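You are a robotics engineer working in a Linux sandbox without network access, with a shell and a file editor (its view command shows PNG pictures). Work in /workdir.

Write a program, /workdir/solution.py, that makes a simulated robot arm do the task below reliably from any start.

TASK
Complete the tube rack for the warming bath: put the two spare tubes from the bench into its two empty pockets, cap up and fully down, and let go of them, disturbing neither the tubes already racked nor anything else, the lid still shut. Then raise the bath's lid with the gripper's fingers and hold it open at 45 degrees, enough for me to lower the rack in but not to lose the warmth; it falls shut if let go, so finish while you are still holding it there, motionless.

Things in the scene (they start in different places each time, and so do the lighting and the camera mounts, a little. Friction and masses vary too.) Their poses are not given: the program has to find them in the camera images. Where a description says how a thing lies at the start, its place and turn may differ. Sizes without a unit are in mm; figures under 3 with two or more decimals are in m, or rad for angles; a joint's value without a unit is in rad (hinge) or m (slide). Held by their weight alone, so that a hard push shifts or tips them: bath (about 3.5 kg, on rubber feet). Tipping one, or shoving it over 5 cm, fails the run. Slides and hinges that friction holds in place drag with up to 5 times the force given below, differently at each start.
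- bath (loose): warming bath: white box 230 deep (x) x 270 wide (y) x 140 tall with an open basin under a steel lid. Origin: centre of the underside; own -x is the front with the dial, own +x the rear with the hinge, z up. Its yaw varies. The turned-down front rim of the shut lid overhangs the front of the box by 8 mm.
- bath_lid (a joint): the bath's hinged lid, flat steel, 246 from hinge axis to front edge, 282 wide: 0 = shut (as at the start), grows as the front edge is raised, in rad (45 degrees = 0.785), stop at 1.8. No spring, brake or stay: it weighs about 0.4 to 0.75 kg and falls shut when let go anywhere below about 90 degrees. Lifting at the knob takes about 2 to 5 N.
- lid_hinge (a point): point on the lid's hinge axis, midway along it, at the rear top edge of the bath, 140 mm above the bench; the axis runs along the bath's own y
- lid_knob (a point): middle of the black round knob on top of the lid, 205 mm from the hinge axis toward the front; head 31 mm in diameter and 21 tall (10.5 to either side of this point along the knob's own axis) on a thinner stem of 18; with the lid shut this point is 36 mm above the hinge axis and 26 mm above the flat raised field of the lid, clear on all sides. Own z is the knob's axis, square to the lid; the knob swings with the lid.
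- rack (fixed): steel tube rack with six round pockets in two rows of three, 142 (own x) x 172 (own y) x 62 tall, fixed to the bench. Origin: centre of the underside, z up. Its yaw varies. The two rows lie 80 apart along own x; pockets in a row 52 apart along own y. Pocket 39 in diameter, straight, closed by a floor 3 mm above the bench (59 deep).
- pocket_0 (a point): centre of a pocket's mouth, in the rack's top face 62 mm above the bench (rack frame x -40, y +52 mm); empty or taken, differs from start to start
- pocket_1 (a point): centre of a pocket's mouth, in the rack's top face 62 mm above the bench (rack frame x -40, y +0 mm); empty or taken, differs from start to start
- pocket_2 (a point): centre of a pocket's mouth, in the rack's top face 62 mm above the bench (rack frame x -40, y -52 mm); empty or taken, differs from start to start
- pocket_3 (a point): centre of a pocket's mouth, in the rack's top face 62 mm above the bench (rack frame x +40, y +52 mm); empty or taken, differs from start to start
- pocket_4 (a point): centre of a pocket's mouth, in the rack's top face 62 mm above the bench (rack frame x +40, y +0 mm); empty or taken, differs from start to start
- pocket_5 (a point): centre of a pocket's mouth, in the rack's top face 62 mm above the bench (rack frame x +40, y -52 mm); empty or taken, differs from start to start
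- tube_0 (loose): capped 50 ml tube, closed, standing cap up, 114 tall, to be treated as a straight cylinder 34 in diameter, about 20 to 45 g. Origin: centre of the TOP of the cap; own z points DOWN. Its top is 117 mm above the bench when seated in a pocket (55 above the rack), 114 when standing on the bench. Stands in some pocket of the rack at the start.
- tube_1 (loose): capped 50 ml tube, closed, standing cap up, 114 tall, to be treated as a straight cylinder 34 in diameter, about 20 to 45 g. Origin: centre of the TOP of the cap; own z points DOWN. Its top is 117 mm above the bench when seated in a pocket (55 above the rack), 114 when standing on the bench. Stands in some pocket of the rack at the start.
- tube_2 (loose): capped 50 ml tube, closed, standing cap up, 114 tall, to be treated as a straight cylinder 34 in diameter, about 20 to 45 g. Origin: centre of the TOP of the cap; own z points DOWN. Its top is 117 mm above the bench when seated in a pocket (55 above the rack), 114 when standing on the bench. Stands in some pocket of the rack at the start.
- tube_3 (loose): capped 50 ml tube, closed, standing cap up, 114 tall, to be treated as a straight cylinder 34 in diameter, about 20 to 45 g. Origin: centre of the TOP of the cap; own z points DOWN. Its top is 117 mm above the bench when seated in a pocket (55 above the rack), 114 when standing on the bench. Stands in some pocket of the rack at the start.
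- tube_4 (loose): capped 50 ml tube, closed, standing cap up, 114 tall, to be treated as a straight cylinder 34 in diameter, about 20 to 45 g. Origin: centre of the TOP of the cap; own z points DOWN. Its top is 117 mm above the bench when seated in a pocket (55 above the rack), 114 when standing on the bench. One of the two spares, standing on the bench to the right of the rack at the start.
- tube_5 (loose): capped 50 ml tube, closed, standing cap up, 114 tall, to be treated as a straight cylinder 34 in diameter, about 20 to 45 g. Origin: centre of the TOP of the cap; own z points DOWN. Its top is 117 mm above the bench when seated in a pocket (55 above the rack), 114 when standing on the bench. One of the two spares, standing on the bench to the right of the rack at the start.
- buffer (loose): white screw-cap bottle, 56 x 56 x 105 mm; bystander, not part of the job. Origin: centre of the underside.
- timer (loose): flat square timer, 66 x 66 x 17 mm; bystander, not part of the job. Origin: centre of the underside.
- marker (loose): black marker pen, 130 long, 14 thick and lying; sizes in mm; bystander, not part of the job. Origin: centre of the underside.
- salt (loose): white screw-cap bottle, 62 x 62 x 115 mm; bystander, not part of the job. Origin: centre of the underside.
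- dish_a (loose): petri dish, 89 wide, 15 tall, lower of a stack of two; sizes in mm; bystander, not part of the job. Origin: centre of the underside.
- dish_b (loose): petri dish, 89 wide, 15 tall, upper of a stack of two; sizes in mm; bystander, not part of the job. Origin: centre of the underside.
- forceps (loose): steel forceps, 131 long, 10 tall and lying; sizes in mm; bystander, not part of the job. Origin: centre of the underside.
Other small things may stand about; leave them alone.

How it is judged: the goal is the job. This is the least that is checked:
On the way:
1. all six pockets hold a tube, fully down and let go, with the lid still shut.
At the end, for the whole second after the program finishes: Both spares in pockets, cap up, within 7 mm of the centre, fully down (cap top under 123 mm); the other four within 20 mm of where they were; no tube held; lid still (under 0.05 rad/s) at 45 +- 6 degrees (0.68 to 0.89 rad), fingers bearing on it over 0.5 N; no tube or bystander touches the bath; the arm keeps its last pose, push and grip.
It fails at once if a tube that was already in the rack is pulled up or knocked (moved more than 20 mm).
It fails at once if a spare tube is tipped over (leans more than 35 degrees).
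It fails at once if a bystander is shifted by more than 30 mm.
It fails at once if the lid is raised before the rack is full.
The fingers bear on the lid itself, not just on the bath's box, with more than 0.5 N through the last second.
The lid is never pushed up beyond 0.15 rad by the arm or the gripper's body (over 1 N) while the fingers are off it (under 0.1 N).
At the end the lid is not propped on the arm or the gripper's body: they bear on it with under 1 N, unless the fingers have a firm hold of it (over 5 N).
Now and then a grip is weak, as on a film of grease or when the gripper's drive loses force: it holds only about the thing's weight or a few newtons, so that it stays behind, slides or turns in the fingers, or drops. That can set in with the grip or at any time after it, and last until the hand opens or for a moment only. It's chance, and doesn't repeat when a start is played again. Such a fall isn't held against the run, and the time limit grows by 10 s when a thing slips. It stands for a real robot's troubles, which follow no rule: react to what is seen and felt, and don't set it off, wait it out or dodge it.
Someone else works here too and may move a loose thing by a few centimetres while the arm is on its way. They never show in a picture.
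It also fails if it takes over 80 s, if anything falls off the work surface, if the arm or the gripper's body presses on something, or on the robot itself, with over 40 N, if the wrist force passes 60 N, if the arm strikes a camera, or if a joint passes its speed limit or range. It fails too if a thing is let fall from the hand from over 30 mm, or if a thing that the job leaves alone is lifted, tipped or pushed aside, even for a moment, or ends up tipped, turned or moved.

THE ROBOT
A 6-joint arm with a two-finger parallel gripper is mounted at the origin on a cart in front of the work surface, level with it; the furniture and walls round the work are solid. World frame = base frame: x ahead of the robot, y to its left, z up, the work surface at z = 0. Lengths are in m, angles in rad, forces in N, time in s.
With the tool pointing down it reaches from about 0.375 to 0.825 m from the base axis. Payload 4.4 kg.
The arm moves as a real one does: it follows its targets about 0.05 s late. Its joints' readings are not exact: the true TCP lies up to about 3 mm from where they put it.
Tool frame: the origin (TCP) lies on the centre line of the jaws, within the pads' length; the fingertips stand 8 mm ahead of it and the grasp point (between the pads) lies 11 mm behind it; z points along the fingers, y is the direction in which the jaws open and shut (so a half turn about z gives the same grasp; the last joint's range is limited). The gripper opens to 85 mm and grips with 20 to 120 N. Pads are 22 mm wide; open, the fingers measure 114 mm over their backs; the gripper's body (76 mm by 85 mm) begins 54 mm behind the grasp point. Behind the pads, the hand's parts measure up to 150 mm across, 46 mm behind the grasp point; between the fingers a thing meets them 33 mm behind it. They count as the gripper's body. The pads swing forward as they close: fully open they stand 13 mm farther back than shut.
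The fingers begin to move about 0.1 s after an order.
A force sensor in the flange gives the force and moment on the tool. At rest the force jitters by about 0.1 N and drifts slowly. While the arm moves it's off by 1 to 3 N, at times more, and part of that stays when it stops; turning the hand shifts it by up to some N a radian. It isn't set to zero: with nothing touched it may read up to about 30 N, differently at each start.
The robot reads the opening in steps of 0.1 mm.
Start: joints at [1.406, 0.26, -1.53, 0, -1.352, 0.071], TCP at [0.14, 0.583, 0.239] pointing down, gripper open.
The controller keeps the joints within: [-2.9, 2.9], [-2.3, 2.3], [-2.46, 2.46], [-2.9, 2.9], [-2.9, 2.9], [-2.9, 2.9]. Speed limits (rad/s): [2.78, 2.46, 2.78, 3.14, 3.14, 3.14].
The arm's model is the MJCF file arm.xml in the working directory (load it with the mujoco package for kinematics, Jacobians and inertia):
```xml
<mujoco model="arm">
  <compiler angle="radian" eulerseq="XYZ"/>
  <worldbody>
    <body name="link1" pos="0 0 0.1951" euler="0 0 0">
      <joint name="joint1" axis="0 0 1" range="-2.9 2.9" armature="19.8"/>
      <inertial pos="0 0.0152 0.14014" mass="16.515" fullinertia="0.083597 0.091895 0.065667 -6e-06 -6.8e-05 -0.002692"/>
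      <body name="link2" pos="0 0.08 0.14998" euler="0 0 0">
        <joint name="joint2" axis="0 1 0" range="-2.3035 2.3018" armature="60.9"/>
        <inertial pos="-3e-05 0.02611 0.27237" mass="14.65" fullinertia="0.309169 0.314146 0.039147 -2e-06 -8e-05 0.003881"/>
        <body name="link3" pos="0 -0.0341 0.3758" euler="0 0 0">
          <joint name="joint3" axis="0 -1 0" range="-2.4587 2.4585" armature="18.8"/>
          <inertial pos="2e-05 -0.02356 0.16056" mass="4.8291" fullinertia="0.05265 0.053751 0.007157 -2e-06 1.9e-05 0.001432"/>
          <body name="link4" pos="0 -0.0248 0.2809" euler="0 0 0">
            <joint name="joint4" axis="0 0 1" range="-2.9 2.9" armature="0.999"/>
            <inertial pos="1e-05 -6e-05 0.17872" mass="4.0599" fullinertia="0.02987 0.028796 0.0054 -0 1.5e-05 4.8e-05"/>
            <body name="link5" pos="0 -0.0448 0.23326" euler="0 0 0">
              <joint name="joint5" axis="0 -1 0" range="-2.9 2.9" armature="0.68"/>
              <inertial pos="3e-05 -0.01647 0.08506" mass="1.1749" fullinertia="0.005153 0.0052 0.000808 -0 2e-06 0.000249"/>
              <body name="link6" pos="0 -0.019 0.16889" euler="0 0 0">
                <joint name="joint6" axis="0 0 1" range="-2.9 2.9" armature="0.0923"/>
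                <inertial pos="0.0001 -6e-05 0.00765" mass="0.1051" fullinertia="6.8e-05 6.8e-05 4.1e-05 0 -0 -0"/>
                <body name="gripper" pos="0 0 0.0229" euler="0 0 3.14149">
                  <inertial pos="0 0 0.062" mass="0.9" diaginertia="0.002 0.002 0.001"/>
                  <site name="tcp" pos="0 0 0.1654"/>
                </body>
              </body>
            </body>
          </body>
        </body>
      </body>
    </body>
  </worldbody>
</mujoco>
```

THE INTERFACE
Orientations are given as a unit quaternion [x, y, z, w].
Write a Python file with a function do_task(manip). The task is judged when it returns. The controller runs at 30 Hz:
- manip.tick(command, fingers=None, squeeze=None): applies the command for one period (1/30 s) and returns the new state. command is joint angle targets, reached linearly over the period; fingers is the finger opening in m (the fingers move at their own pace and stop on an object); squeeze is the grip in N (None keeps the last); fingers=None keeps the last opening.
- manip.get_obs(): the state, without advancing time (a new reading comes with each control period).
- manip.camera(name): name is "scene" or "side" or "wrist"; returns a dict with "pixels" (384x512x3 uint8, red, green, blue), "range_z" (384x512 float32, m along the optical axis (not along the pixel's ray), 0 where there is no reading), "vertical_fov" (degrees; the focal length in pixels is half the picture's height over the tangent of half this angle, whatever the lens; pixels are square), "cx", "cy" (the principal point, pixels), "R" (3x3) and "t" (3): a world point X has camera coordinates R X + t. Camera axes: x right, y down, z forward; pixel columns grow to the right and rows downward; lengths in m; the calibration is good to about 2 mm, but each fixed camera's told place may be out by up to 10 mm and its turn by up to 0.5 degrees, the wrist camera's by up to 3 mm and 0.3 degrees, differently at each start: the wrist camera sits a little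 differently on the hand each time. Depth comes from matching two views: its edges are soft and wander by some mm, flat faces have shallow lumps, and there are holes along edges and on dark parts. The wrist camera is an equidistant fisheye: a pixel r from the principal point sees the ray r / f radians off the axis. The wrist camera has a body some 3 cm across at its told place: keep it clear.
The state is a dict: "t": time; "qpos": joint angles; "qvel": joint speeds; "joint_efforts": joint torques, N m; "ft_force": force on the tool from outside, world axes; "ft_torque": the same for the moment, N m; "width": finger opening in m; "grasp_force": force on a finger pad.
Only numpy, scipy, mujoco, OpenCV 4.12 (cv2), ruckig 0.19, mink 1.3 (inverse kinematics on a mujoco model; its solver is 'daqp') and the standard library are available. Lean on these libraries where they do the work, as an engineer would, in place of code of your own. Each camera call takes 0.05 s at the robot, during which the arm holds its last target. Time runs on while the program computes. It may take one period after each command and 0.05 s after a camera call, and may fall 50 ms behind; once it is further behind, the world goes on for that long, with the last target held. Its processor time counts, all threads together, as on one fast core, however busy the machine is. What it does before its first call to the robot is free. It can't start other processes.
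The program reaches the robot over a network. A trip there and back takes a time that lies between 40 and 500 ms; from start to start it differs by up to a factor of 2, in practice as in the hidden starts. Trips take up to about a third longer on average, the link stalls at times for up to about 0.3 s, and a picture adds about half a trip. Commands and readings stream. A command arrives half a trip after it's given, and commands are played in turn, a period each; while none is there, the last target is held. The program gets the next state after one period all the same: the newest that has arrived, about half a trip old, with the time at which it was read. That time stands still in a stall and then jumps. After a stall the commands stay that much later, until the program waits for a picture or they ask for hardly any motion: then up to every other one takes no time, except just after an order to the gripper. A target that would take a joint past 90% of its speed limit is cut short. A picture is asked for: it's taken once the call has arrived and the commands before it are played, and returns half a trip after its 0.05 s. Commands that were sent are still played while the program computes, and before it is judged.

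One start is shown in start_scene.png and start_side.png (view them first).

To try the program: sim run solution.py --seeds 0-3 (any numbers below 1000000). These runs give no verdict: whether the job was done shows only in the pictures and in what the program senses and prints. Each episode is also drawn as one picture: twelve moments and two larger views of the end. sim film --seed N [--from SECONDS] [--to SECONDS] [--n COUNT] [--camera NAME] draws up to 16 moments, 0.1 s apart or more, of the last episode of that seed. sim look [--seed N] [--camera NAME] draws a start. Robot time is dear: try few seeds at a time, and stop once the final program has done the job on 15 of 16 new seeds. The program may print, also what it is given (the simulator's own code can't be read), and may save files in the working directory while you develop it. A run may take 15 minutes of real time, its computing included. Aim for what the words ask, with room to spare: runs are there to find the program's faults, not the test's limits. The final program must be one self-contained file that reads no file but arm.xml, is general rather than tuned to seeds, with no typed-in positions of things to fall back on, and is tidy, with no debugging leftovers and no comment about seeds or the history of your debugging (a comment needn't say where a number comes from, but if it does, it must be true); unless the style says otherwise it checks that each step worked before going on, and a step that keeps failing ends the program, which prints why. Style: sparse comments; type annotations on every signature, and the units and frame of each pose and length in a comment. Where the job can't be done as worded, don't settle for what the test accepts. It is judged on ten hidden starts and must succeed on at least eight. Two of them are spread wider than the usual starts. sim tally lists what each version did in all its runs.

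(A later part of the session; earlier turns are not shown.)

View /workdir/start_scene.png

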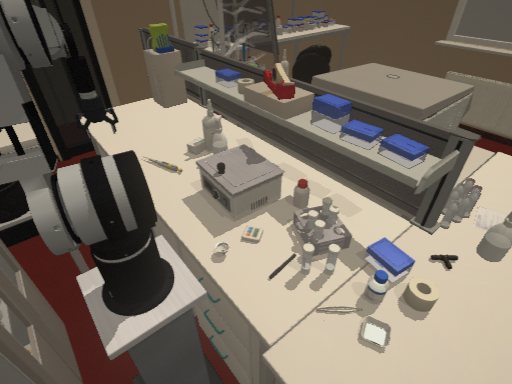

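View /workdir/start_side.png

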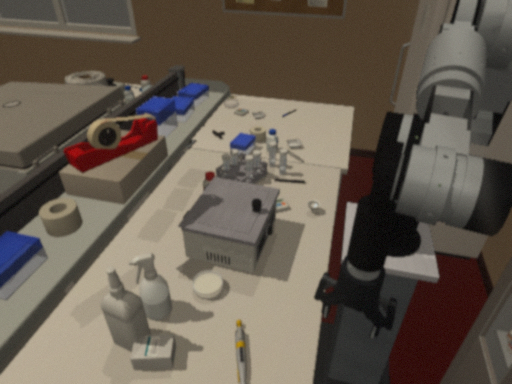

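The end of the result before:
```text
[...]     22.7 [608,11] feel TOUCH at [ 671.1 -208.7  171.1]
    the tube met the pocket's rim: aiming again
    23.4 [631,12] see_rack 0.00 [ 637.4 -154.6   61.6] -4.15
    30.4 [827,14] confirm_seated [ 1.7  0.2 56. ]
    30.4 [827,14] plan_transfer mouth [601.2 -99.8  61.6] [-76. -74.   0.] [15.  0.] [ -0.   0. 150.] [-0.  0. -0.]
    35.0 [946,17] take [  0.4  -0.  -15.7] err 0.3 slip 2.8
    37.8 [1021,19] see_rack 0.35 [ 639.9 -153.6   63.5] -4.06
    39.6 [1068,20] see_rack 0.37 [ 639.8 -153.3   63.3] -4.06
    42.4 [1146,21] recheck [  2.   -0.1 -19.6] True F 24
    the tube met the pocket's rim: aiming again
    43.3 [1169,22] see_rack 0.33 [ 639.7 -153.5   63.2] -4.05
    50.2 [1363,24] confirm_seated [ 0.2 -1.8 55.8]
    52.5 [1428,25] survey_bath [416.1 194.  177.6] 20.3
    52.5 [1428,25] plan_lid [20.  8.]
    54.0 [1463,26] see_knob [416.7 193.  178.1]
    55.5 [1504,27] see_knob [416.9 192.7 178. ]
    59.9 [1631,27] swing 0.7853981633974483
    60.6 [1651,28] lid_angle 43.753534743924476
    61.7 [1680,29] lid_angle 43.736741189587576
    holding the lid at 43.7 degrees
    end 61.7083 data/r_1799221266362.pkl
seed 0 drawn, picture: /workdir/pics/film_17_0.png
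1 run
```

```bash
cd /workdir; sim run dev.py --seeds 8-13 | grep -v 'see_knob\|swing\|plan_lid\|drawn'
```

```bash
cd /workdir; cat src/d_job.py
```

```text
seed 8: ran (54.26 s, 0.14 s of it while the program computed)
  peaks (forces smoothed over 0.04 s; joint_speed as a share of its limit): {'wrist_N': 27.02, 'joint_speed': 0.51}; upsets: ['tube_4 was moved 16 mm at 6.0 s']
  printed:
    4.7 [124,4] survey rack [534.3 -53.9  63.2] -6.7 racked [0, 3, 4, 5] spares [[581.7, -228.0, 115.1], [558.8, -290.7, 115.0]] gain 0.9968
    4.7 [124,4] plan_transfer mouth [494.6 -49.3  63.2] [-76. -71.   0.] [15.  0.] [ -0.   0. 150.] [-0.  0. -0.]
    9.4 [248,7] take [  0.2   0.  -15.6] err 0.3 slip 0.7
    11.9 [315,9] see_rack 0.44 [534.  -53.3  63.5] -6.60
    13.5 [360,10] see_rack 0.40 [534.6 -53.2  63.2] -6.59
    20.4 [556,12] confirm_seated [-0.4  0.  55.7]
    20.4 [556,12] plan_transfer mouth [ 488.9 -100.2   63.2] [-62. -67.   0.] [15.  0.] [ -0.   0. 150.] [-0.  0. -0.]
    trying again: the tube is no longer where it was
    24.6 [675,14] survey rack [534.6 -53.2  63.2] -6.6 racked [0, 1, 3, 4, 5] spares [[568.0, -277.4, 115.2]] gain 0.9968
    24.6 [675,14] plan_transfer mouth [ 488.9 -100.2   63.2] [-81. -77.   0.] [15.  0.] [ -0.   0. 150.] [-0.  0. -0.]
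    29.2 [800,17] take [  0.1   0.  -15.5] err 0.3 slip 0.9
    31.8 [869,19] see_rack 0.37 [534.9 -52.7  63.4] -6.84
    33.5 [914,20] see_rack 0.30 [535.1 -52.9  63.4] -6.84
    40.3 [1110,22] confirm_seated [ 0.1  0.2 55.6]
    42.0 [1159,23] survey_bath [416.8 314.1 177.5] -15.3
    49.8 [1378,26] lid_angle 43.44260868811473
    51.7 [1431,27] lid_angle 45.22919997666459
    52.8 [1460,28] lid_angle 45.228530936386115
    holding the lid at 45.2 degrees
    end 52.7917 data/r_1799221378748.pkl
seed 9: ran (54.27 s, 0.21 s of it while the program computed)
  peaks (forces smoothed over 0.04 s; joint_speed as a share of its limit): {'wrist_N': 33.41, 'joint_speed': 0.51}; upsets: ['tube_4 was moved 22 mm at 6.2 s']
  printed:
    4.7 [124,4] survey rack [ 591.9 -176.8   62.9] -3.3 racked [0, 1, 2, 3] spares [[605.6, -312.2, 115.1], [433.2, -251.6, 114.6]] gain 1.0043
    4.7 [124,4] plan_transfer mouth [ 631.8 -179.1   62.9] [-62. -61.   0.] [15.  0.] [ -0.   0. 150.] [-0.  0. -0.]
    9.8 [253,7] take [  0.6   0.  -16.7] err 1.6 slip 3.3
    12.2 [318,9] see_rack 0.42 [ 591.1 -176.8   62.8] -3.32
    13.9 [362,10] see_rack 0.37 [ 591.4 -177.1   62.8] -3.32
    20.8 [559,12] confirm_seated [ 1.9  1.4 55.6]
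    20.8 [559,12] plan_transfer mouth [ 628.3 -231.3   62.8] [-65. -65.   0.] [15.  0.] [ -0.   0. 150.] [-0.  0. -0.]
    trying again: the tube is no longer where it was
    25.4 [688,14] survey rack [ 591.4 -177.1   62.8] -3.3 racked [0, 1, 2, 3, 4] spares [[415.0, -258.7, 114.9]] gain 1.0043
    25.4 [688,14] plan_transfer mouth [ 628.3 -231.3   62.8] [-57. -55.   0.] [15.  0.] [ -0.   0. 150.] [-0.  0. -0.]
    29.4 [794,17] take [  1.1  -0.  -16.1] err 0.4 slip 3.1
    32.6 [879,19] see_rack 0.32 [ 590.9 -176.6   62.8] -3.34
    34.3 [925,20] see_rack 0.32 [ 591.7 -176.1   62.8] -3.34
    41.2 [1122,22] confirm_seated [-0.2  1.  55.7]
    43.5 [1188,23] survey_bath [456.4 158.2 177.3] 26.6
    51.6 [1417,26] lid_angle 43.68018953751386
    52.8 [1446,27] lid_angle 43.695109929340596
    holding the lid at 43.7 degrees
    end 52.7667 data/r_1799221377060.pkl
seed 10: ran (49.88 s, 0.18 s of it while the program computed)
  peaks (forces smoothed over 0.04 s; joint_speed as a share of its limit): {'wrist_N': 22.65, 'joint_speed': 0.62}
  printed:
    4.9 [125,4] survey rack [578.1 -73.   63.5] -15.2 racked [1, 3, 4, 5] spares [[580.7, -253.3, 114.8], [449.4, -274.6, 114.5]] gain 0.9965
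    4.9 [125,4] plan_transfer mouth [553.2 -12.3  63.5] [41. 44.  0.] [15.  0.] [ -0.   0. 150.] [-0.  0. -0.]
    9.7 [249,7] take [ -0.2   0.  -15.5] err 0.2 slip 0.1
    12.5 [319,9] see_rack 0.39 [578.9 -75.8  62.5] -15.23
    14.1 [362,10] see_rack 0.31 [579.  -76.1  61.8] -15.23
    21.1 [559,12] confirm_seated [-0.6 -0.4 55.6]
    21.1 [559,12] plan_transfer mouth [ 526.7 -115.8   61.8] [-76. -77.   0.] [15.  0.] [ -0.   0. 150.] [-0.  0. -0.]
    25.3 [669,15] take [  0.6   0.  -15.1] err 0.5 slip 0.1
    28.0 [739,17] see_rack 0.35 [580.5 -74.6  62.4] -15.22
    29.8 [785,18] see_rack 0.32 [580.4 -74.6  62.4] -15.22
    36.8 [982,20] confirm_seated [-0.3 -0.7 55. ]
    39.2 [1048,21] survey_bath [438.7 282.9 176.6] 7.9
    47.1 [1268,24] lid_angle 43.83471161470191
    48.3 [1297,25] lid_angle 43.80287425808891
    holding the lid at 43.8 degrees
    end 48.2917 data/r_1799221363596.pkl
seed 11: ran (50.31 s, 0.14 s of it while the program computed)
  peaks (forces smoothed over 0.04 s; joint_speed as a share of its limit): {'wrist_N': 22.53, 'joint_speed': 0.63}
  printed:
    4.8 [124,4] survey rack [ 525.9 -216.7   63. ] 2.5 racked [0, 1, 3, 5] spares [[646.8, -230.2, 115.2], [396.6, -327.2, 115.8]] gain 0.9960
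    4.8 [124,4] plan_transfer mouth [ 565.8 -215.    63. ] [-155.  -66.    0.] [15.  0.] [ -0.   0. 150.] [-0. -0. -0.]
    10.3 [270,7] take [  0.5   0.  -15.8] err 0.7 slip 2.7
    13.4 [354,9] see_rack 0.40 [ 527.2 -213.    63. ] 2.06
    15.0 [398,10] see_rack 0.34 [ 527.5 -213.    62.7] 2.06
    21.9 [595,12] confirm_seated [ 1.1  0.6 55. ]
    21.9 [595,12] plan_transfer mouth [ 489.4 -266.4   62.7] [-65. -64.   0.] [15.  0.] [ -0.   0. 150.] [-0. -0. -0.]
    25.7 [692,15] take [  0.6   0.  -15.2] err 0.4 slip 2.8
    28.2 [757,17] see_rack 0.33 [ 527.2 -213.1   62.9] 2.02
    29.8 [802,18] see_rack 0.29 [ 527.4 -213.3   62.6] 2.02
    36.7 [999,20] confirm_seated [ 0.   0.5 55.2]
    39.0 [1062,21] survey_bath [413.1 278.9 177. ] -19.6
    46.9 [1285,24] lid_angle 43.29611238821453
    48.3 [1320,25] lid_angle 45.804128340786995
    48.8 [1331,26] lid_angle 45.88130121828707
    holding the lid at 45.9 degrees
    end 48.8083 data/r_1799221365890.pkl
seed 12: ran (57.42 s, 0.17 s of it while the program computed)
  peaks (forces smoothed over 0.04 s; joint_speed as a share of its limit): {'wrist_N': 48.03, 'joint_speed': 0.59}
  printed:
    4.9 [126,4] survey rack [ 617.4 -244.1   62.4] -19.9 racked [1, 2, 3, 4] spares [[488.0, -348.9, 114.7], [392.5, -267.5, 115.3]] gain 1.0080
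    4.9 [126,4] plan_transfer mouth [ 637.3 -306.5   62.4] [-131. -131.    0.] [15.  0.] [ -0.   0. 150.] [-0.  0. -0.]
    10.2 [260,7] take [  0.4   0.  -16.5] err 0.9 slip 1.7
    12.7 [325,9] see_rack 0.39 [ 616.8 -246.3   63.3] -19.78
    14.6 [374,10] see_rack 0.28 [ 616.7 -246.3   63.6] -19.78
    17.3 [450,10] feel TOUCH at [ 637.4 -309.3  161.1]
    the tube met the pocket's rim: aiming again
    18.2 [478,11] see_rack 0.27 [ 616.6 -246.3   63.5] -19.78
    23.5 [624,12] feel TOUCH at [ 634.9 -309.8  103. ]
    25.1 [672,13] confirm_seated [-0.2 -2.9 55.6]
    25.1 [672,13] plan_transfer mouth [ 596.6 -183.8   63.5] [-79. -82.   0.] [15.  0.] [ -0.   0. 150.] [-0.  0. -0.]
    29.7 [791,16] take [  0.2   0.  -15.4] err 0.7 slip 1.8
    33.0 [881,18] see_rack 0.36 [ 617.8 -245.6   63.4] -19.41
    34.8 [927,19] see_rack 0.29 [ 617.6 -245.8   63.4] -19.41
    40.1 [1075,20] feel TOUCH at [ 596.7 -183.   104. ]
    41.7 [1123,21] confirm_seated [ 0.1 -0.1 55.9]
    44.1 [1189,22] survey_bath [412.  255.5 178. ] -29.6
    52.7 [1429,25] lid_angle 43.455571666594494
    54.7 [1482,26] lid_angle 45.274990419792346
    55.9 [1511,27] lid_angle 45.28816687544586
    holding the lid at 45.3 degrees
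    end 55.8667 data/r_1799221452619.pkl
seed 13: ran (57.15 s, 0.14 s of it while the program computed)
  peaks (forces smoothed over 0.04 s; joint_speed as a share of its limit): {'wrist_N': 23.33, 'joint_speed': 0.62}; upsets: ['tube_4 was moved 32 mm at 6.2 s']
  printed:
    4.7 [124,4] survey rack [ 499.2 -174.    63.2] 1.4 racked [1, 3, 4, 5] spares [[641.1, -188.3, 115.5], [485.1, -367.2, 115.2]] gain 1.0073
    4.7 [124,4] plan_transfer mouth [ 460.5 -227.    63.2] [-151.  -61.    0.] [15.  0.] [ -0.   0. 150.] [-0. -0. -0.]
    10.2 [270,7] take [ -0.8   0.  -16.9] err 2.2 slip 3.4
    13.4 [355,9] see_rack 0.38 [ 498.2 -171.9   63.3] 2.24
    15.1 [400,10] see_rack 0.29 [ 498.4 -171.8   63.5] 2.24
    22.0 [597,12] confirm_seated [ 2.1  0.6 55.5]
    22.0 [597,12] plan_transfer mouth [ 456.4 -121.4   63.5] [-62. -60.   0.] [15.  0.] [ -0.   0. 150.] [-0. -0. -0.]
    trying again: the tube is no longer where it was
    26.5 [718,14] survey rack [ 498.4 -171.8   63.5] 2.2 racked [1, 2, 3, 4, 5] spares [[467.9, -390.9, 114.8]] gain 1.0073
    26.5 [718,14] plan_transfer mouth [ 456.4 -121.4   63.5] [-65. -60.   0.] [15.  0.] [ -0.   0. 150.] [-0. -0. -0.]
    31.1 [842,17] take [  0.3  -0.  -15.7] err 0.4 slip 3.3
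    33.9 [915,19] see_rack 0.36 [ 497.9 -171.3   63.4] 1.86
    35.5 [960,20] see_rack 0.27 [ 498.2 -171.6   63.4] 1.86
    42.4 [1157,22] confirm_seated [-0.8  0.3 55.9]
    44.8 [1222,23] survey_bath [396.1 290.6 177.5] -17.4
    52.6 [1442,26] lid_angle 43.48284731073955
    54.5 [1495,27] lid_angle 45.34708108369167
    55.7 [1524,28] lid_angle 45.375459377757814
    holding the lid at 45.4 degrees
    end 55.6583 data/r_1799221460194.pkl
6 run
```

```text
# ---------------------------------------------------------------- the job

TUBE_SQUEEZE, KNOB_SQUEEZE = 20.0, 25.0  # N
WIDE_OPENING, PICK_OPENING, FALLEN_OPENING, RELEASE_OPENING = 0.085, 0.07, 0.056, 0.044  # m
DEEP_GRIP, SHALLOW_GRIP = 0.015, 0.004  # m from the cap's top down to the grasp point
CARRY_FOOT, ENTRY_FOOT, AIM_FOOT = 0.150, 0.128, 0.090  # m: the tube's foot above the bench
STEEPEST_CARRY = 0.6  # rad of tilt; more brings the wrist too near the base between places
MIN_GAP = 0.003  # m


class Retry(Exception):
    """A step went wrong in a way that a fresh look and another try can mend."""


@dataclass
class Held:
    cap: Array  # m, tool axes at the grasp point: centre of the cap's top
    axis: Array  # tool axes, from cap to foot
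    seen_axis: Array  # the same as the depth picture gave it, with that picture's error

    def foot(self) -> Array:
        return self.cap + TUBE_LENGTH * self.axis

    def spheres(self) -> Array:
        return np.array([[*(self.cap + along * self.axis), TUBE_RADIUS] for along in (0.06, 0.08, 0.097)])


@dataclass
class Transfer:
    tilt: float  # rad
    depth: float  # m from the cap's top down to the grasp point
    place_heading: float  # rad
    setback: Array  # m, world: where the tube starts down, from the pocket's axis
    shortfall: float  # m that the tube is left to slide down its pocket by itself
    pick_heading: float = 0.0  # rad
    lift: Optional[Array] = None  # m, world: the move off the bench

    def grasp(self, cap: Array) -> Array:
        return hand_pose(cap - self.depth * UP, self.pick_heading, self.tilt)


def upright_poses(place: Array, headings: Array, tilt: float, depth: float, lifts: Array) -> Array:
    """Hand poses holding an upright tube, by heading and by offset (m) of its foot from the bench at a place."""
    poses = np.empty((len(headings), len(lifts), 5))
    poses[..., :3] = np.r_[place[:2], TUBE_LENGTH - depth] + lifts
    poses[..., 3], poses[..., 4] = headings[:, None], tilt
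    return poses


def headings_at(point: Array) -> Array:
    return outward(point) + np.linspace(-MAX_HEADING, MAX_HEADING, 32)


class Job:
    def __init__(self, manip: Any) -> None:
        kinematics = Kinematics()
        self.manip, self.kinematics = manip, kinematics
        self.arm = Arm(manip, kinematics)
        self.depth_gain = 1.0
        self.camera_slip = 0.0  # m along the jaws: the wrist camera's told place less its true one
        shot = manip.camera("wrist")
        point, axes = kinematics.forward(self.arm.q)
        self.camera_axes = axes.T @ shot["R"].T  # tool frame
        self.camera_place = axes.T @ (-shot["R"].T @ shot["t"] - point)  # m, tool axes at the grasp point
        self.room = [self.levelled(View(manip.camera(name), False)) for name in ("scene", "side")]
        self.obstacles = Obstacles(np.vstack(self.room), [])
        self.rack: Optional[Rack] = None
        self.racked: dict[int, Array] = {}  # m, world: caps by pocket
        self.spares: list[Array] = []  # m, world: caps
        self.fallen: list[tuple[Array, Array]] = []  # as from find_fallen
        self.last_stand: Optional[Array] = None  # m, world: where the latest spare stood on the bench
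        self.lid_middle: Optional[Array] = None  # m, world

    @staticmethod
    def levelled(view: View) -> Array:
        """A fixed camera's points over the bench, with their heights taken from the bench it sees."""
        centre, normal = fit_plane(view.bench_points())
        points = view.solid_points()
        points[:, 2] = (points - centre) @ normal
        return thin(over_bench(points), 0.008)

    def look(self) -> View:
        self.arm.settle()
        shot = self.manip.camera("wrist")
        jaw_axis = self.camera_axes[1]
        return View({**shot, "t": shot["t"] + self.camera_slip * jaw_axis}, True, self.depth_gain)

    def hand_in(self, view: View) -> tuple[Array, Array]:
        """The grasp point (m, world) and the tool's axes when a wrist picture was taken."""
        axes = view.rotation.T @ self.camera_axes.T
        return view.origin - axes @ (self.camera_place - [0, self.camera_slip, 0]), axes

    def pose_seeing(self, point: Array, heading: float, tilt: float, height: float, ahead: float) -> Array:
        """The hand pose at a height (m) that has a point ahead (rad) of the camera's axis."""
        axes = hand_axes(hand_pose(point, heading, tilt))
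        ray = axes @ self.camera_axes @ [0, -np.sin(ahead), np.cos(ahead)]
        offset = axes @ self.camera_place
        camera = point + ray * (height + offset[2] - point[2]) / ray[2]
        return hand_pose(camera - offset, heading, tilt)

    def travel(self, goal: Array, held: Optional[Held] = None) -> None:
        """Moves to a hand pose, bowing the path as far as obstacles and the arm's reach demand."""
        direct = sweep(self.arm.pose, goal)
        bow = np.sin(np.linspace(0, np.pi, len(direct)))[:, None]
        load = None if held is None else held.spheres()
        options = []
        untilt = max(direct[:, 4].mean() - STEEPEST_CARRY + 0.1, 0.0)
        for back, up, ease in ((0, 0, 0), (0, 0.04, untilt), (0.04, 0, untilt), (0.05, 0.05, untilt),
                               (0.1, 0.03, untilt), (0.08, 0.12, untilt), (-0.05, 0.04, untilt), (-0.1, 0.06, untilt)):
            poses = direct + bow * [-back, 0, up, 0, -ease]
            gaps = self.obstacles.clearance(poses, self.arm.opening, load)
            if self.kinematics.along(poses[1:], self.arm.q, margin=0.0) is not None:
                options.append((gaps[1:-1].min(), poses))
                if gaps[1:-1].min() >= min(0.02, gaps[0], gaps[-1]) - 1e-4:
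                    break
        gap, poses = max(options, key=lambda option: option[0], default=(-1.0, direct))
        if gap < 0:
            raise TaskFailed("found no clear path for the hand")
        if not self.arm.follow(poses, stop=None if held is None else self.tube_lost):
            raise Retry("the tube fell from the fingers")

    def tube_lost(self) -> bool:
        return not self.arm.holds(2 * TUBE_RADIUS)

    def grip_weak(self) -> bool:
        return not self.arm.holds_firmly(2 * TUBE_RADIUS, TUBE_SQUEEZE)

    # -- the bench

    def overlook(self, x: float, y: float, tilt: float) -> View:
        """A view from high over a world place (m), with the hand tilted (rad) away from the robot."""
        self.travel(hand_pose(np.array([x, y, 0.45]), 0.0, tilt))
        return self.look()

    def without_hand(self, view: View) -> Array:
        points = view.solid_points()[::2]
        return over_bench(points[np.linalg.norm(points - self.arm.pose[:3], axis=1) > 0.13])

    def get_bearings(self) -> None:
        """Scales the depth readings by the bench, lines the fixed cameras up on the shelf, and spots the lid."""
        view = self.overlook(0.42, 0.25, np.radians(28))
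        self.depth_gain = view.origin[2] / (view.origin[2] - np.median(view.bench_points()[:, 2]))
        view = View(view.shot, True, self.depth_gain)
        self.lid_middle = (find_bath(view) or (None,))[0]
        near = self.without_hand(view)
        front = shelf_front(near)
        for points in self.room:
            told = shelf_front(points)
            if front is not None and told is not None:
                points[:, 0] -= np.clip(told - front, -0.02, 0.02)
                fringe = (points[:, 2] > OVERHEAD) & (points[:, 0] > front - 0.02)
                points[fringe, 0] = np.maximum(points[fringe, 0], front)
        self.room.append(thin(near[near[:, 2] > OVERHEAD], 0.008))

    def map_obstacles(self, view: View) -> None:
        room = np.vstack(self.room)
        unseen = (room[:, 2] > OVERHEAD) | (np.abs(room[:, 1] - view.origin[1]) > 0.45)
        points = thin(np.vstack([self.without_hand(view), room[unseen]]), 0.006)
        modelled = self.rack.covers(points, 0.008)
        for cap in self.spares:
            modelled |= flat_distance(points, cap) < 0.03
        for cap, axis in self.fallen:
            for along in np.linspace(0, TUBE_LENGTH, 8):
                modelled |= (flat_distance(points, cap + along * axis) < 0.024) & (points[:, 2] < 0.045)
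        points = points[~modelled | (points[:, 2] > 0.14)]
        face = np.mgrid[-1:1:15j, -1:1:18j].reshape(2, -1).T * RACK_HALF
        # Surfaces are seen from above only, so they are given some thickness.
        standing = points[points[:, 2] < OVERHEAD]
        points = np.vstack([points, points - 0.018 * UP, standing - 0.036 * UP, self.rack.to_world(face)])
        self.obstacles = Obstacles(thin(points, 0.006), [*self.racked.values(), *self.spares])

    def survey(self) -> None:
        """Finds the rack, which pockets are taken, and the spare tubes."""
        self.arm.set_fingers(WIDE_OPENING)
        for x, y, tilt in ((0.39, -0.18, 0.25), (0.34, -0.33, 0.1), (0.48, -0.25, 0.3), (0.38, -0.03, 0.1)):
            view = self.overlook(x, y, tilt)
            rough = find_rack(view) if self.rack is None else None
            if rough is not None:
                rack, agreement = refine_rack(view, rough, (0.009, 0.006, 0.003, 0.002))
                self.rack = rack if agreement > 0.2 else None
            if self.rack is not None and self.count_tubes(view):
                self.map_obstacles(view)
                return
        raise TaskFailed("cannot find the rack" if self.rack is None else "cannot find a tube for each pocket")

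    def count_tubes(self, view: View) -> bool:
        low, high = np.array([0.18, -0.75]), np.array([0.85, 0.35])
        caps = find_caps(view, low, high)
        self.racked = {pocket: cap for pocket, mouth in enumerate(self.rack.mouths())
                       for cap in caps if flat_distance(cap, mouth) < 0.012}
        self.spares = [cap for cap in caps if not self.rack.covers(cap, 0.0) and stands_alone(view, cap)]
        self.spares.sort(key=lambda cap: flat_distance(cap, self.rack.centre))
        missing = len(POCKETS) - len(self.racked) - len(self.spares)
        self.fallen = []
        if missing == 1 and self.last_stand is not None:
            self.fallen = sorted(find_fallen(view, low, high),
                                 key=lambda tube: flat_distance(tube[0], self.last_stand))[:1]
        return missing == len(self.fallen)

    # -- the tubes

    def plan_pick(self, cap: Array, tilt: float, depth: float, wanted: float) -> Optional[tuple[float, Array]]:
        """A heading near a wanted one, and a lift (m, world), with which a standing tube is clear to take."""
        headings, options = headings_at(cap), []
        down = -hand_axes(hand_pose(cap, 0.0, tilt))[2]
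        tube = Held(-depth * down, down, down).spheres()
        for back in (0.0, 0.06):
            lift = np.array([-back, 0.0, CARRY_FOOT])
            offsets = np.vstack([np.outer([0.055, 0.0], UP), np.outer([0.2, 0.45, 0.7, 1.0], lift)])
            poses = upright_poses(cap, headings, tilt, depth, offsets)
            gaps = np.minimum(self.obstacles.clearance(poses[:, :2], PICK_OPENING).min(1),
                              self.obstacles.clearance(poses[:, 2:], 2 * TUBE_RADIUS, tube).min(1))
            costs = 0.004 * np.abs(headings - wanted) + 0.1 * back - np.minimum(gaps, 0.022)
            options += [(costs[i], lift, poses[i]) for i in np.flatnonzero(gaps > MIN_GAP)]
        for _, lift, poses in sorted(options, key=lambda option: option[0]):
            if self.kinematics.along(poses) is not None:
                return poses[0, 3], lift
        return None

    def plan_transfer(self, cap: Array, mouth: Array) -> Transfer:
        """Chooses how to hold the tube so that the hand fits between the racked tubes and the shelf."""
        headings = headings_at(mouth)
        holds = [(0, DEEP_GRIP, 0.0), (12, DEEP_GRIP, 0.0), (24, DEEP_GRIP, 0.0), (34, DEEP_GRIP, 0.0),
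                 (34, SHALLOW_GRIP, 0.0), (44, SHALLOW_GRIP, 0.0), (52, SHALLOW_GRIP, 0.0),
                 (44, SHALLOW_GRIP, 0.018), (52, SHALLOW_GRIP, 0.018)]
        best, best_cost = None, np.inf
        for degrees, depth, shortfall in holds:
            tilt = np.radians(degrees)
            hold_cost = 0.002 * tilt + 0.006 * tilt ** 2 + 0.2 * (DEEP_GRIP - depth) + 0.3 * shortfall
            if best_cost < hold_cost - 0.015:
                break
            if self.plan_pick(cap, tilt, depth, outward(cap)) is None:
                continue
            for back in (0.0, 0.025):
                setback = -back * direction(self.rack.yaw)
                heights = [0.003 + shortfall, 0.04, 0.065, AIM_FOOT]
                poses = upright_poses(mouth, headings, tilt, depth,
                                      np.vstack([np.outer(heights, UP), ENTRY_FOOT * UP + setback]))
                gaps = self.obstacles.clearance(poses, RELEASE_OPENING).min(1)
                costs = hold_cost + 0.08 * back + 0.001 * np.abs(headings - outward(mouth)) - np.minimum(gaps, 0.016)
                for i in np.argsort(costs):
                    if costs[i] < best_cost and gaps[i] > MIN_GAP and self.kinematics.along(poses[i]) is not None:
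                        best, best_cost = Transfer(tilt, depth, headings[i], setback, shortfall), costs[i]
        if best is None:
            raise TaskFailed("found no way to hold the tube that keeps the hand clear")
        best.pick_heading, best.lift = self.plan_pick(cap, best.tilt, best.depth, best.place_heading)
        return best

    def see_standing(self, view: View, expected: Array) -> Array:
        caps = [cap for cap in find_caps(view, expected - 0.09, expected + 0.09)
                if not self.rack.covers(cap, 0.0)]
        nearest = min(caps, key=lambda cap: flat_distance(cap, expected), default=None)
        top = None if nearest is None else fit_cap(view, nearest, UP, 0.006)
        if top is None or flat_distance(top[0], expected) > 0.015:
            raise Retry("the tube is no longer where it was")
        return top[0]

    def reach_for(self, cap: Array, plan: Transfer) -> Array:
        """Brings the open fingers round a standing tube, and says where its cap is (m, world)."""
        self.arm.set_fingers(PICK_OPENING)
        self.travel(plan.grasp(cap + 0.055 * UP))
        view = self.look()
        cap = self.see_standing(view, cap)
        grasp = plan.grasp(cap)
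        others = thin(over_bench(view.solid_points()), 0.004)
        others = others[(others[:, 2] < cap[2] + 0.008) & (flat_distance(others, cap) > 0.03)]
        if Obstacles(others, []).clearance(grasp, PICK_OPENING) < 0:
            raise Retry("something now stands in the fingers' way")
        if not self.arm.feel(grasp, 0.12, 8.0):
            raise Retry("the hand touched something on its way to the tube")
        return cap

    def take(self, cap: Array, plan: Transfer) -> Optional[Held]:
        """Closes on the standing tube between the fingers; None if the grip is not firm."""
        arm = self.arm
        top = fit_cap(self.look(), cap, UP, 0.015)
        if top is None or flat_distance(top[0], cap) > 0.01:
< truncated lines 278-352 >
..., CARRY_FOOT * UP, heading)
        target = (self.rack.centre + self.rack.mouths()[pocket]) / 2
        for tilt in np.minimum(holding[4], [np.inf, STEEPEST_CARRY, STEEPEST_CARRY - 0.12]):
            for ahead in (0.1 - 0.1 * tilt, 0.2, -0.05):
                ideal = self.pose_seeing(target, heading, tilt, holding[2], ahead)
                for back in (0.0, 0.03, 0.06, 0.09, 0.12, -0.04):
                    pose = shifted(ideal, np.array([-back, 0, 0]))
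                    if (self.obstacles.clearance(pose, self.arm.opening, held.spheres()) > 0.018
                            and self.kinematics.inverse(pose) is not None):
                        return pose
        raise TaskFailed("found nowhere to look at the rack from")

    def insert(self, held: Held, pocket: int, plan: Transfer) -> None:
        arm, heading = self.arm, plan.place_heading
        nudge = np.zeros(3)

        def over_pocket(foot_height: float, offset: Array | float = 0.0) -> Array:
            foot = self.rack.mouths()[pocket] + (foot_height - RACK_TOP) * UP + nudge + offset
            return self.pose_holding(held, foot, heading)

        self.travel(self.rack_viewpoint(held, pocket, heading), held)
        view = self.look()
        held, _ = self.recheck(view, held)
        self.see_rack(view, close_up=False)
        self.travel(over_pocket(ENTRY_FOOT, plan.setback), held)
        arm.straight(over_pocket(AIM_FOOT), 0.15, 0.5)

        for attempt in range(7):
            view = self.look()
            held, _ = self.recheck(view, held)
            self.see_rack(view, close_up=True)
            arm.straight(over_pocket(RACK_TOP + 0.003), 0.06, 0.25)
            arm.settle(0.001, 0.4)
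            if arm.feel(over_pocket(RACK_TOP - 0.0035), 0.006, 4.0):
                # A weak grip lets the tube ride up on the rim without any force to feel.
                held, _ = self.recheck(self.look(), held)
                if over_pocket(RACK_TOP - 0.0015)[2] > arm.pose[2]:
                    break
                nudge = 0.002 * direction(heading + 2.1 * attempt)
            else:
                nudge = nudge - 0.0022 * arm.touched_side(self.rack.mouths()[pocket] + nudge)
            print("the tube met the pocket's rim: aiming again")
            arm.straight(over_pocket(RACK_TOP + 0.015), 0.1, 0.5)
        else:
            raise TaskFailed("the tube will not enter its pocket")

        floor = RACK_TOP - POCKET_DEPTH + plan.shortfall
        for speed in (0.06, 0.02, 0.01):
            if arm.feel(over_pocket(floor + 0.006), speed, 10.0):
                arm.feel(over_pocket(floor + 0.0015), 0.012, 4.0)
                break
            held, _ = self.recheck(self.look(), held)
            if arm.pose[2] < over_pocket(floor + 0.006)[2]:
                break
        else:
            raise TaskFailed("the tube jams in its pocket")
        arm.set_fingers(RELEASE_OPENING, wait=True)
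        arm.straight(over_pocket(0.065), 0.12, 0.25)

    def confirm_seated(self, pocket: int) -> None:
        view, mouth = self.look(), self.rack.mouths()[pocket]
        top = fit_cap(view, mouth + (SEATED_TOP - RACK_TOP) * UP, UP, 0.006)
        if top is None or flat_distance(top[0], mouth) > 0.008:
            raise Retry("the tube is not in its pocket")
        if top[0][2] - mouth[2] > SEATED_TOP - RACK_TOP + 0.005:
            raise TaskFailed("the tube is stuck part of the way down its pocket")
        self.racked[pocket] = top[0]

    def rack_one(self) -> None:
        mouths = self.rack.mouths()
        pocket = max(set(range(len(POCKETS))) - set(self.racked), key=lambda i: mouths[i, 0])
        cap = self.spares.pop(0)
        self.obstacles.caps = [*self.racked.values(), *self.spares]
        plan = self.plan_transfer(cap, mouths[pocket])
        self.insert(self.pick(cap, plan), pocket, plan)
        self.confirm_seated(pocket)
        self.obstacles.caps = [*self.racked.values(), *self.spares]

    def plan_standing_up(self, cap: Array, axis: Array) -> tuple[Array, Held, Array]:
        """For a lying tube: the hand pose that grips it, how it is then held, and the hand pose that
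        has it upright above the bench."""
        along = np.arctan2(axis[1], axis[0])
        spots = [self.last_stand * [1, 1, 0], (cap + axis * TUBE_LENGTH / 2) * [1, 1, 0]]
        for tilt, side in [(np.radians(t), s) for t in (45, 35, 55, 25, 15) for s in (1, -1)]:
            point = cap + 0.02 * axis + 0.008 * UP
            grasp = hand_pose(point, usable_heading(point, along + (side < 0) * np.pi), side * tilt)
            poses = np.array([shifted(grasp, lift * UP) for lift in (0.0, 0.07, 0.2)])
            if (self.obstacles.clearance(poses, FALLEN_OPENING).min() < MIN_GAP
                    or self.kinematics.along(poses) is None):
                continue
            axes = hand_axes(grasp)
            held = Held((cap - point) @ axes, axis @ axes, axis @ axes)
            for spot in spots:
                for heading in sorted(headings_at(spot), key=lambda h: abs(h - grasp[3])):
                    poses = np.array([self.pose_holding(held, spot + lift * UP, heading) for lift in (0.0, 0.07, 0.14)])
                    if (self.obstacles.clearance(poses, FALLEN_OPENING).min() > 0.012
                            and self.kinematics.along(poses) is not None):
                        return grasp, held, poses[-1]
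        raise TaskFailed("a tube has fallen where the hand cannot stand it up")

    def stand_up_fallen(self) -> None:
        arm, (cap, axis) = self.arm, self.fallen[0]
        arm.set_fingers(FALLEN_OPENING)
        grasp, held, upright = self.plan_standing_up(cap, axis)
        self.travel(shifted(grasp, 0.09 * UP))
        seen = [tube for tube in find_fallen(self.look(), cap - 0.15, cap + 0.15)
                if flat_distance(tube[0], cap) < 0.03 and tube[1] @ axis > 0.95]
        if seen:
            grasp, held, upright = self.plan_standing_up(*seen[0])
            self.travel(shifted(grasp, 0.06 * UP))
        if not (arm.feel(shifted(grasp, 0.008 * UP), 0.08, 8.0)):
            raise Retry("the hand touched something on its way to the fallen tube")
        arm.feel(grasp, 0.02, 4.0)
        if not arm.grip(2 * TUBE_SQUEEZE, 2 * TUBE_RADIUS):
            raise Retry("no firm grip on the fallen tube")
        if not arm.straight(shifted(arm.pose, 0.18 * UP), stop=self.tube_lost):
            raise Retry("the fallen tube stayed behind")
        self.travel(upright, held)
        spot = (upright[:3] + hand_axes(upright) @ held.foot()) * [1, 1, 0]
        self.stand_down(held, spot + (cap[2] - TUBE_RADIUS) * UP, upright[3])
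        arm.set_fingers(FALLEN_OPENING, wait=True)

    def withdraw(self) -> None:
        """Lifts the hand clear of the tubes, first standing a tube it still has back on the bench."""
        arm = self.arm
        if not self.tube_lost() and arm.state["grasp_force"] > 0.5 and arm.pose[2] > 0.13:
            above = hand_pose(self.last_stand + (CARRY_FOOT + TUBE_LENGTH - DEEP_GRIP) * UP, *arm.pose[3:])
            arm.straight(hand_pose([*arm.pose[:2], above[2]], *arm.pose[3:]), 0.2)
            self.travel(above)
            arm.straight(shifted(above, (0.035 - CARRY_FOOT) * UP), 0.2)
            arm.feel(shifted(above, -CARRY_FOOT * UP), 0.02, 3.0)
        in_rack = self.rack.covers(arm.pose, 0.02)
        arm.set_fingers(RELEASE_OPENING if in_rack else max(arm.opening, FALLEN_OPENING), wait=True)
        if arm.pose[2] < 0.16:
            arm.straight(shifted(arm.pose, (0.165 - arm.pose[2]) * UP), 0.2, 0.4)

    def fill_rack(self) -> None:
        self.survey()
        failures = 0
        while len(self.racked) < len(POCKETS):
            try:
                if not self.fallen:
                    self.rack_one()
                    continue
                print("standing a fallen tube up")
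                self.stand_up_fallen()
            except Retry as trouble:
                print(f"trying again: {trouble}")
            failures += 1
            if failures > 6:
                raise TaskFailed("racking the tubes keeps going wrong")
            self.withdraw()
            self.survey()

    # -- the lid

    def survey_bath(self) -> Bath:
        self.arm.set_fingers(PICK_OPENING)
        if self.lid_middle is None:
            self.lid_middle = (find_bath(self.overlook(0.4, 0.05, 0.15)) or (None,))[0]
        for ahead in (0.26, 0.33, 0.18) if self.lid_middle is not None else ():
            poses = [self.pose_seeing(self.lid_middle, 0.0, tilt, 0.39, ahead) for tilt in (0.2, 0.1, 0.0, -0.15)]
            self.travel(next((pose for pose in poses if self.kinematics.inverse(pose) is not None), poses[-1]))
            view = self.look()
            self.lid_middle, bath = find_bath(view) or (self.lid_middle, None)
            if bath is not None:
                self.map_obstacles(view)
                return bath
        raise TaskFailed("cannot find the bath's lid and knob")

    @staticmethod
    def swung(pose: Array, bath: Bath, angle: float) -> Array:
        """A hand pose carried round the hinge by an angle (rad) of opening."""
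        point = bath.hinge() + Rotation.from_rotvec(angle * bath.axis()).apply(pose[:3] - bath.hinge())
        return hand_pose(point, pose[3], pose[4] - angle * np.sign(np.cos(pose[3] - bath.yaw)))

    def plan_lid(self, bath: Bath) -> Array:
        """The hand pose on the knob whose swing stays farthest from the shelf and within reach."""
        options = []
        for side in (1, -1):
            for lean in np.radians([0, 8, 16, 24, 32]):
                heading = usable_heading(bath.knob, bath.yaw + (side < 0) * np.pi)
                grasp = hand_pose(bath.knob + 0.003 * UP, heading, side * lean)
                poses = np.array([shifted(grasp, 0.05 * UP)]
                                 + [self.swung(grasp, bath, a) for a in np.linspace(0, LID_GOAL + 0.06, 5)])
                gap = self.obstacles.clearance(poses[2:], 2 * KNOB_RADIUS).min()
                options.append((0.01 * abs(lean - 0.14) + 0.008 * (side < 0) - gap, gap, poses))
        for _, gap, poses in sorted(options, key=lambda option: option[0]):
            if gap > MIN_GAP and self.kinematics.along(poses) is not None:
                return poses[1]
        raise TaskFailed("the hand has no room to swing the lid open")

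    def see_knob(self, expected: Array, within: float) -> Array:
        knob = find_knob(self.look(), expected)
        if knob is None or flat_distance(knob, expected) > within:
            raise Retry("the knob is no longer where it was")
        return knob

    def lid_angle(self, bath: Bath, expected: float) -> Optional[float]:
        """The lid's opening (rad), if it is seen near the expected one."""
        points = self.look().points[::3, ::3].reshape(-1, 3).astype(float) - bath.hinge()
        frame = Rotation.from_euler("ZY", [bath.yaw, expected]).as_matrix()
        x, y, z = (points @ frame).T
        on_lid = (x > -0.17) & (x < -0.05) & (np.abs(y) < 0.1) & (np.abs(z - 0.005) < 0.025)
        if on_lid.sum() < 300:
            return None
        normal = fit_plane(points[on_lid])[1]
        return float(np.arctan2(normal @ direction(bath.yaw), normal[2]))

    def swing(self, bath: Bath, turn: float, unloaded: Array, carry_on: Callable[[], bool]) -> float:
        """Turns the gripped lid (rad) while carry_on() is true, yielding to forces across the arc, and
        says how far it turned. unloaded is the wrist force (N, world) read with nothing touched."""
        arm = self.arm
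        first, give, share = arm.pose, np.zeros(3), 0.0
        span = abs(turn) + 1e-6
        for share in np.pad(progress(0.35 / span, 0.5 / span), (0, 10), mode="edge"):
            pose = self.swung(first, bath, share * turn)
            tangent = np.cross(bath.axis(), pose[:3] - bath.hinge())
            across = arm.state["ft_force"] - unloaded
            across -= tangent * (across @ tangent) / (tangent @ tangent)
            strain = np.linalg.norm(across) + 1e-9
            give += 3e-4 * DT * max(strain - 5.0, 0.0) * across / strain
            q = self.kinematics.inverse(shifted(pose, give), arm.q, margin=0.0)
            if q is None or strain > 45:
                raise TaskFailed("the lid cannot be swung any farther")
            arm.pose = shifted(pose, give)
            arm.send(q)
            if not carry_on():
                break
        return share * turn

    def grip_knob(self, bath: Bath) -> tuple[Bath, Array]:
        """Gives the bath as seen from close by, and the wrist force (N, world) before the grip."""
        grasp = self.plan_lid(bath)
        self.travel(shifted(grasp, 0.05 * UP))
        knob = self.see_knob(bath.knob, 0.008)
        if not self.arm.feel(shifted(grasp, knob - bath.knob), 0.08, 8.0):
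            raise Retry("the hand touched something on its way to the knob")
        self.see_knob(knob, 0.005)
        unloaded = self.arm.resting_wrench()[:3]
        if not self.arm.grip(KNOB_SQUEEZE, 2 * KNOB_RADIUS):
            raise Retry("no firm grip on the knob")
        return Bath(knob, bath.yaw), unloaded

    def raise_lid(self) -> None:
        arm = self.arm
        bath, unloaded = self.grip_knob(self.survey_bath())

        def firm() -> bool:
            return arm.holds_firmly(2 * KNOB_RADIUS, KNOB_SQUEEZE)

        def holding() -> bool:
            return arm.holds(2 * KNOB_RADIUS)

        angle: Optional[float] = 0.0
        turned = 0.0
        for _ in range(5):
            turned += self.swing(bath, LID_GOAL - angle, unloaded, firm)
            angle = self.lid_angle(bath, turned)
            if angle is None or not firm() or turned - angle > np.radians(4.5):
                break
            if abs(angle - LID_GOAL) < np.radians(1.5):
                arm.hold(0.3)
                before, angle = angle, self.lid_angle(bath, turned)
                if angle is None or not firm() or abs(angle - before) > np.radians(0.5):
                    break
                print(f"holding the lid at {np.degrees(angle):.1f} degrees")
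                return
        if angle is not None and angle > 0.03 and holding():
            self.swing(bath, 0.02 - angle, unloaded, holding)
        raise Retry("the grip on the knob gave way")

    def open_lid(self) -> None:
        for _ in range(4):
            try:
                return self.raise_lid()
            except Retry as trouble:
                print(f"trying again: {trouble}")
                self.arm.set_fingers(PICK_OPENING, wait=True)
                if self.arm.pose[2] < 0.22:
                    self.arm.straight(shifted(self.arm.pose, 0.04 * UP), 0.2)
        raise TaskFailed("raising the lid keeps failing")


def do_task(manip: Any) -> None:
    cv2.setNumThreads(1)
    try:
        job = Job(manip)
        job.get_bearings()
        job.fill_rack()
        job.open_lid()
    except TaskFailed as reason:
        print(f"stopped: {reason}")
```

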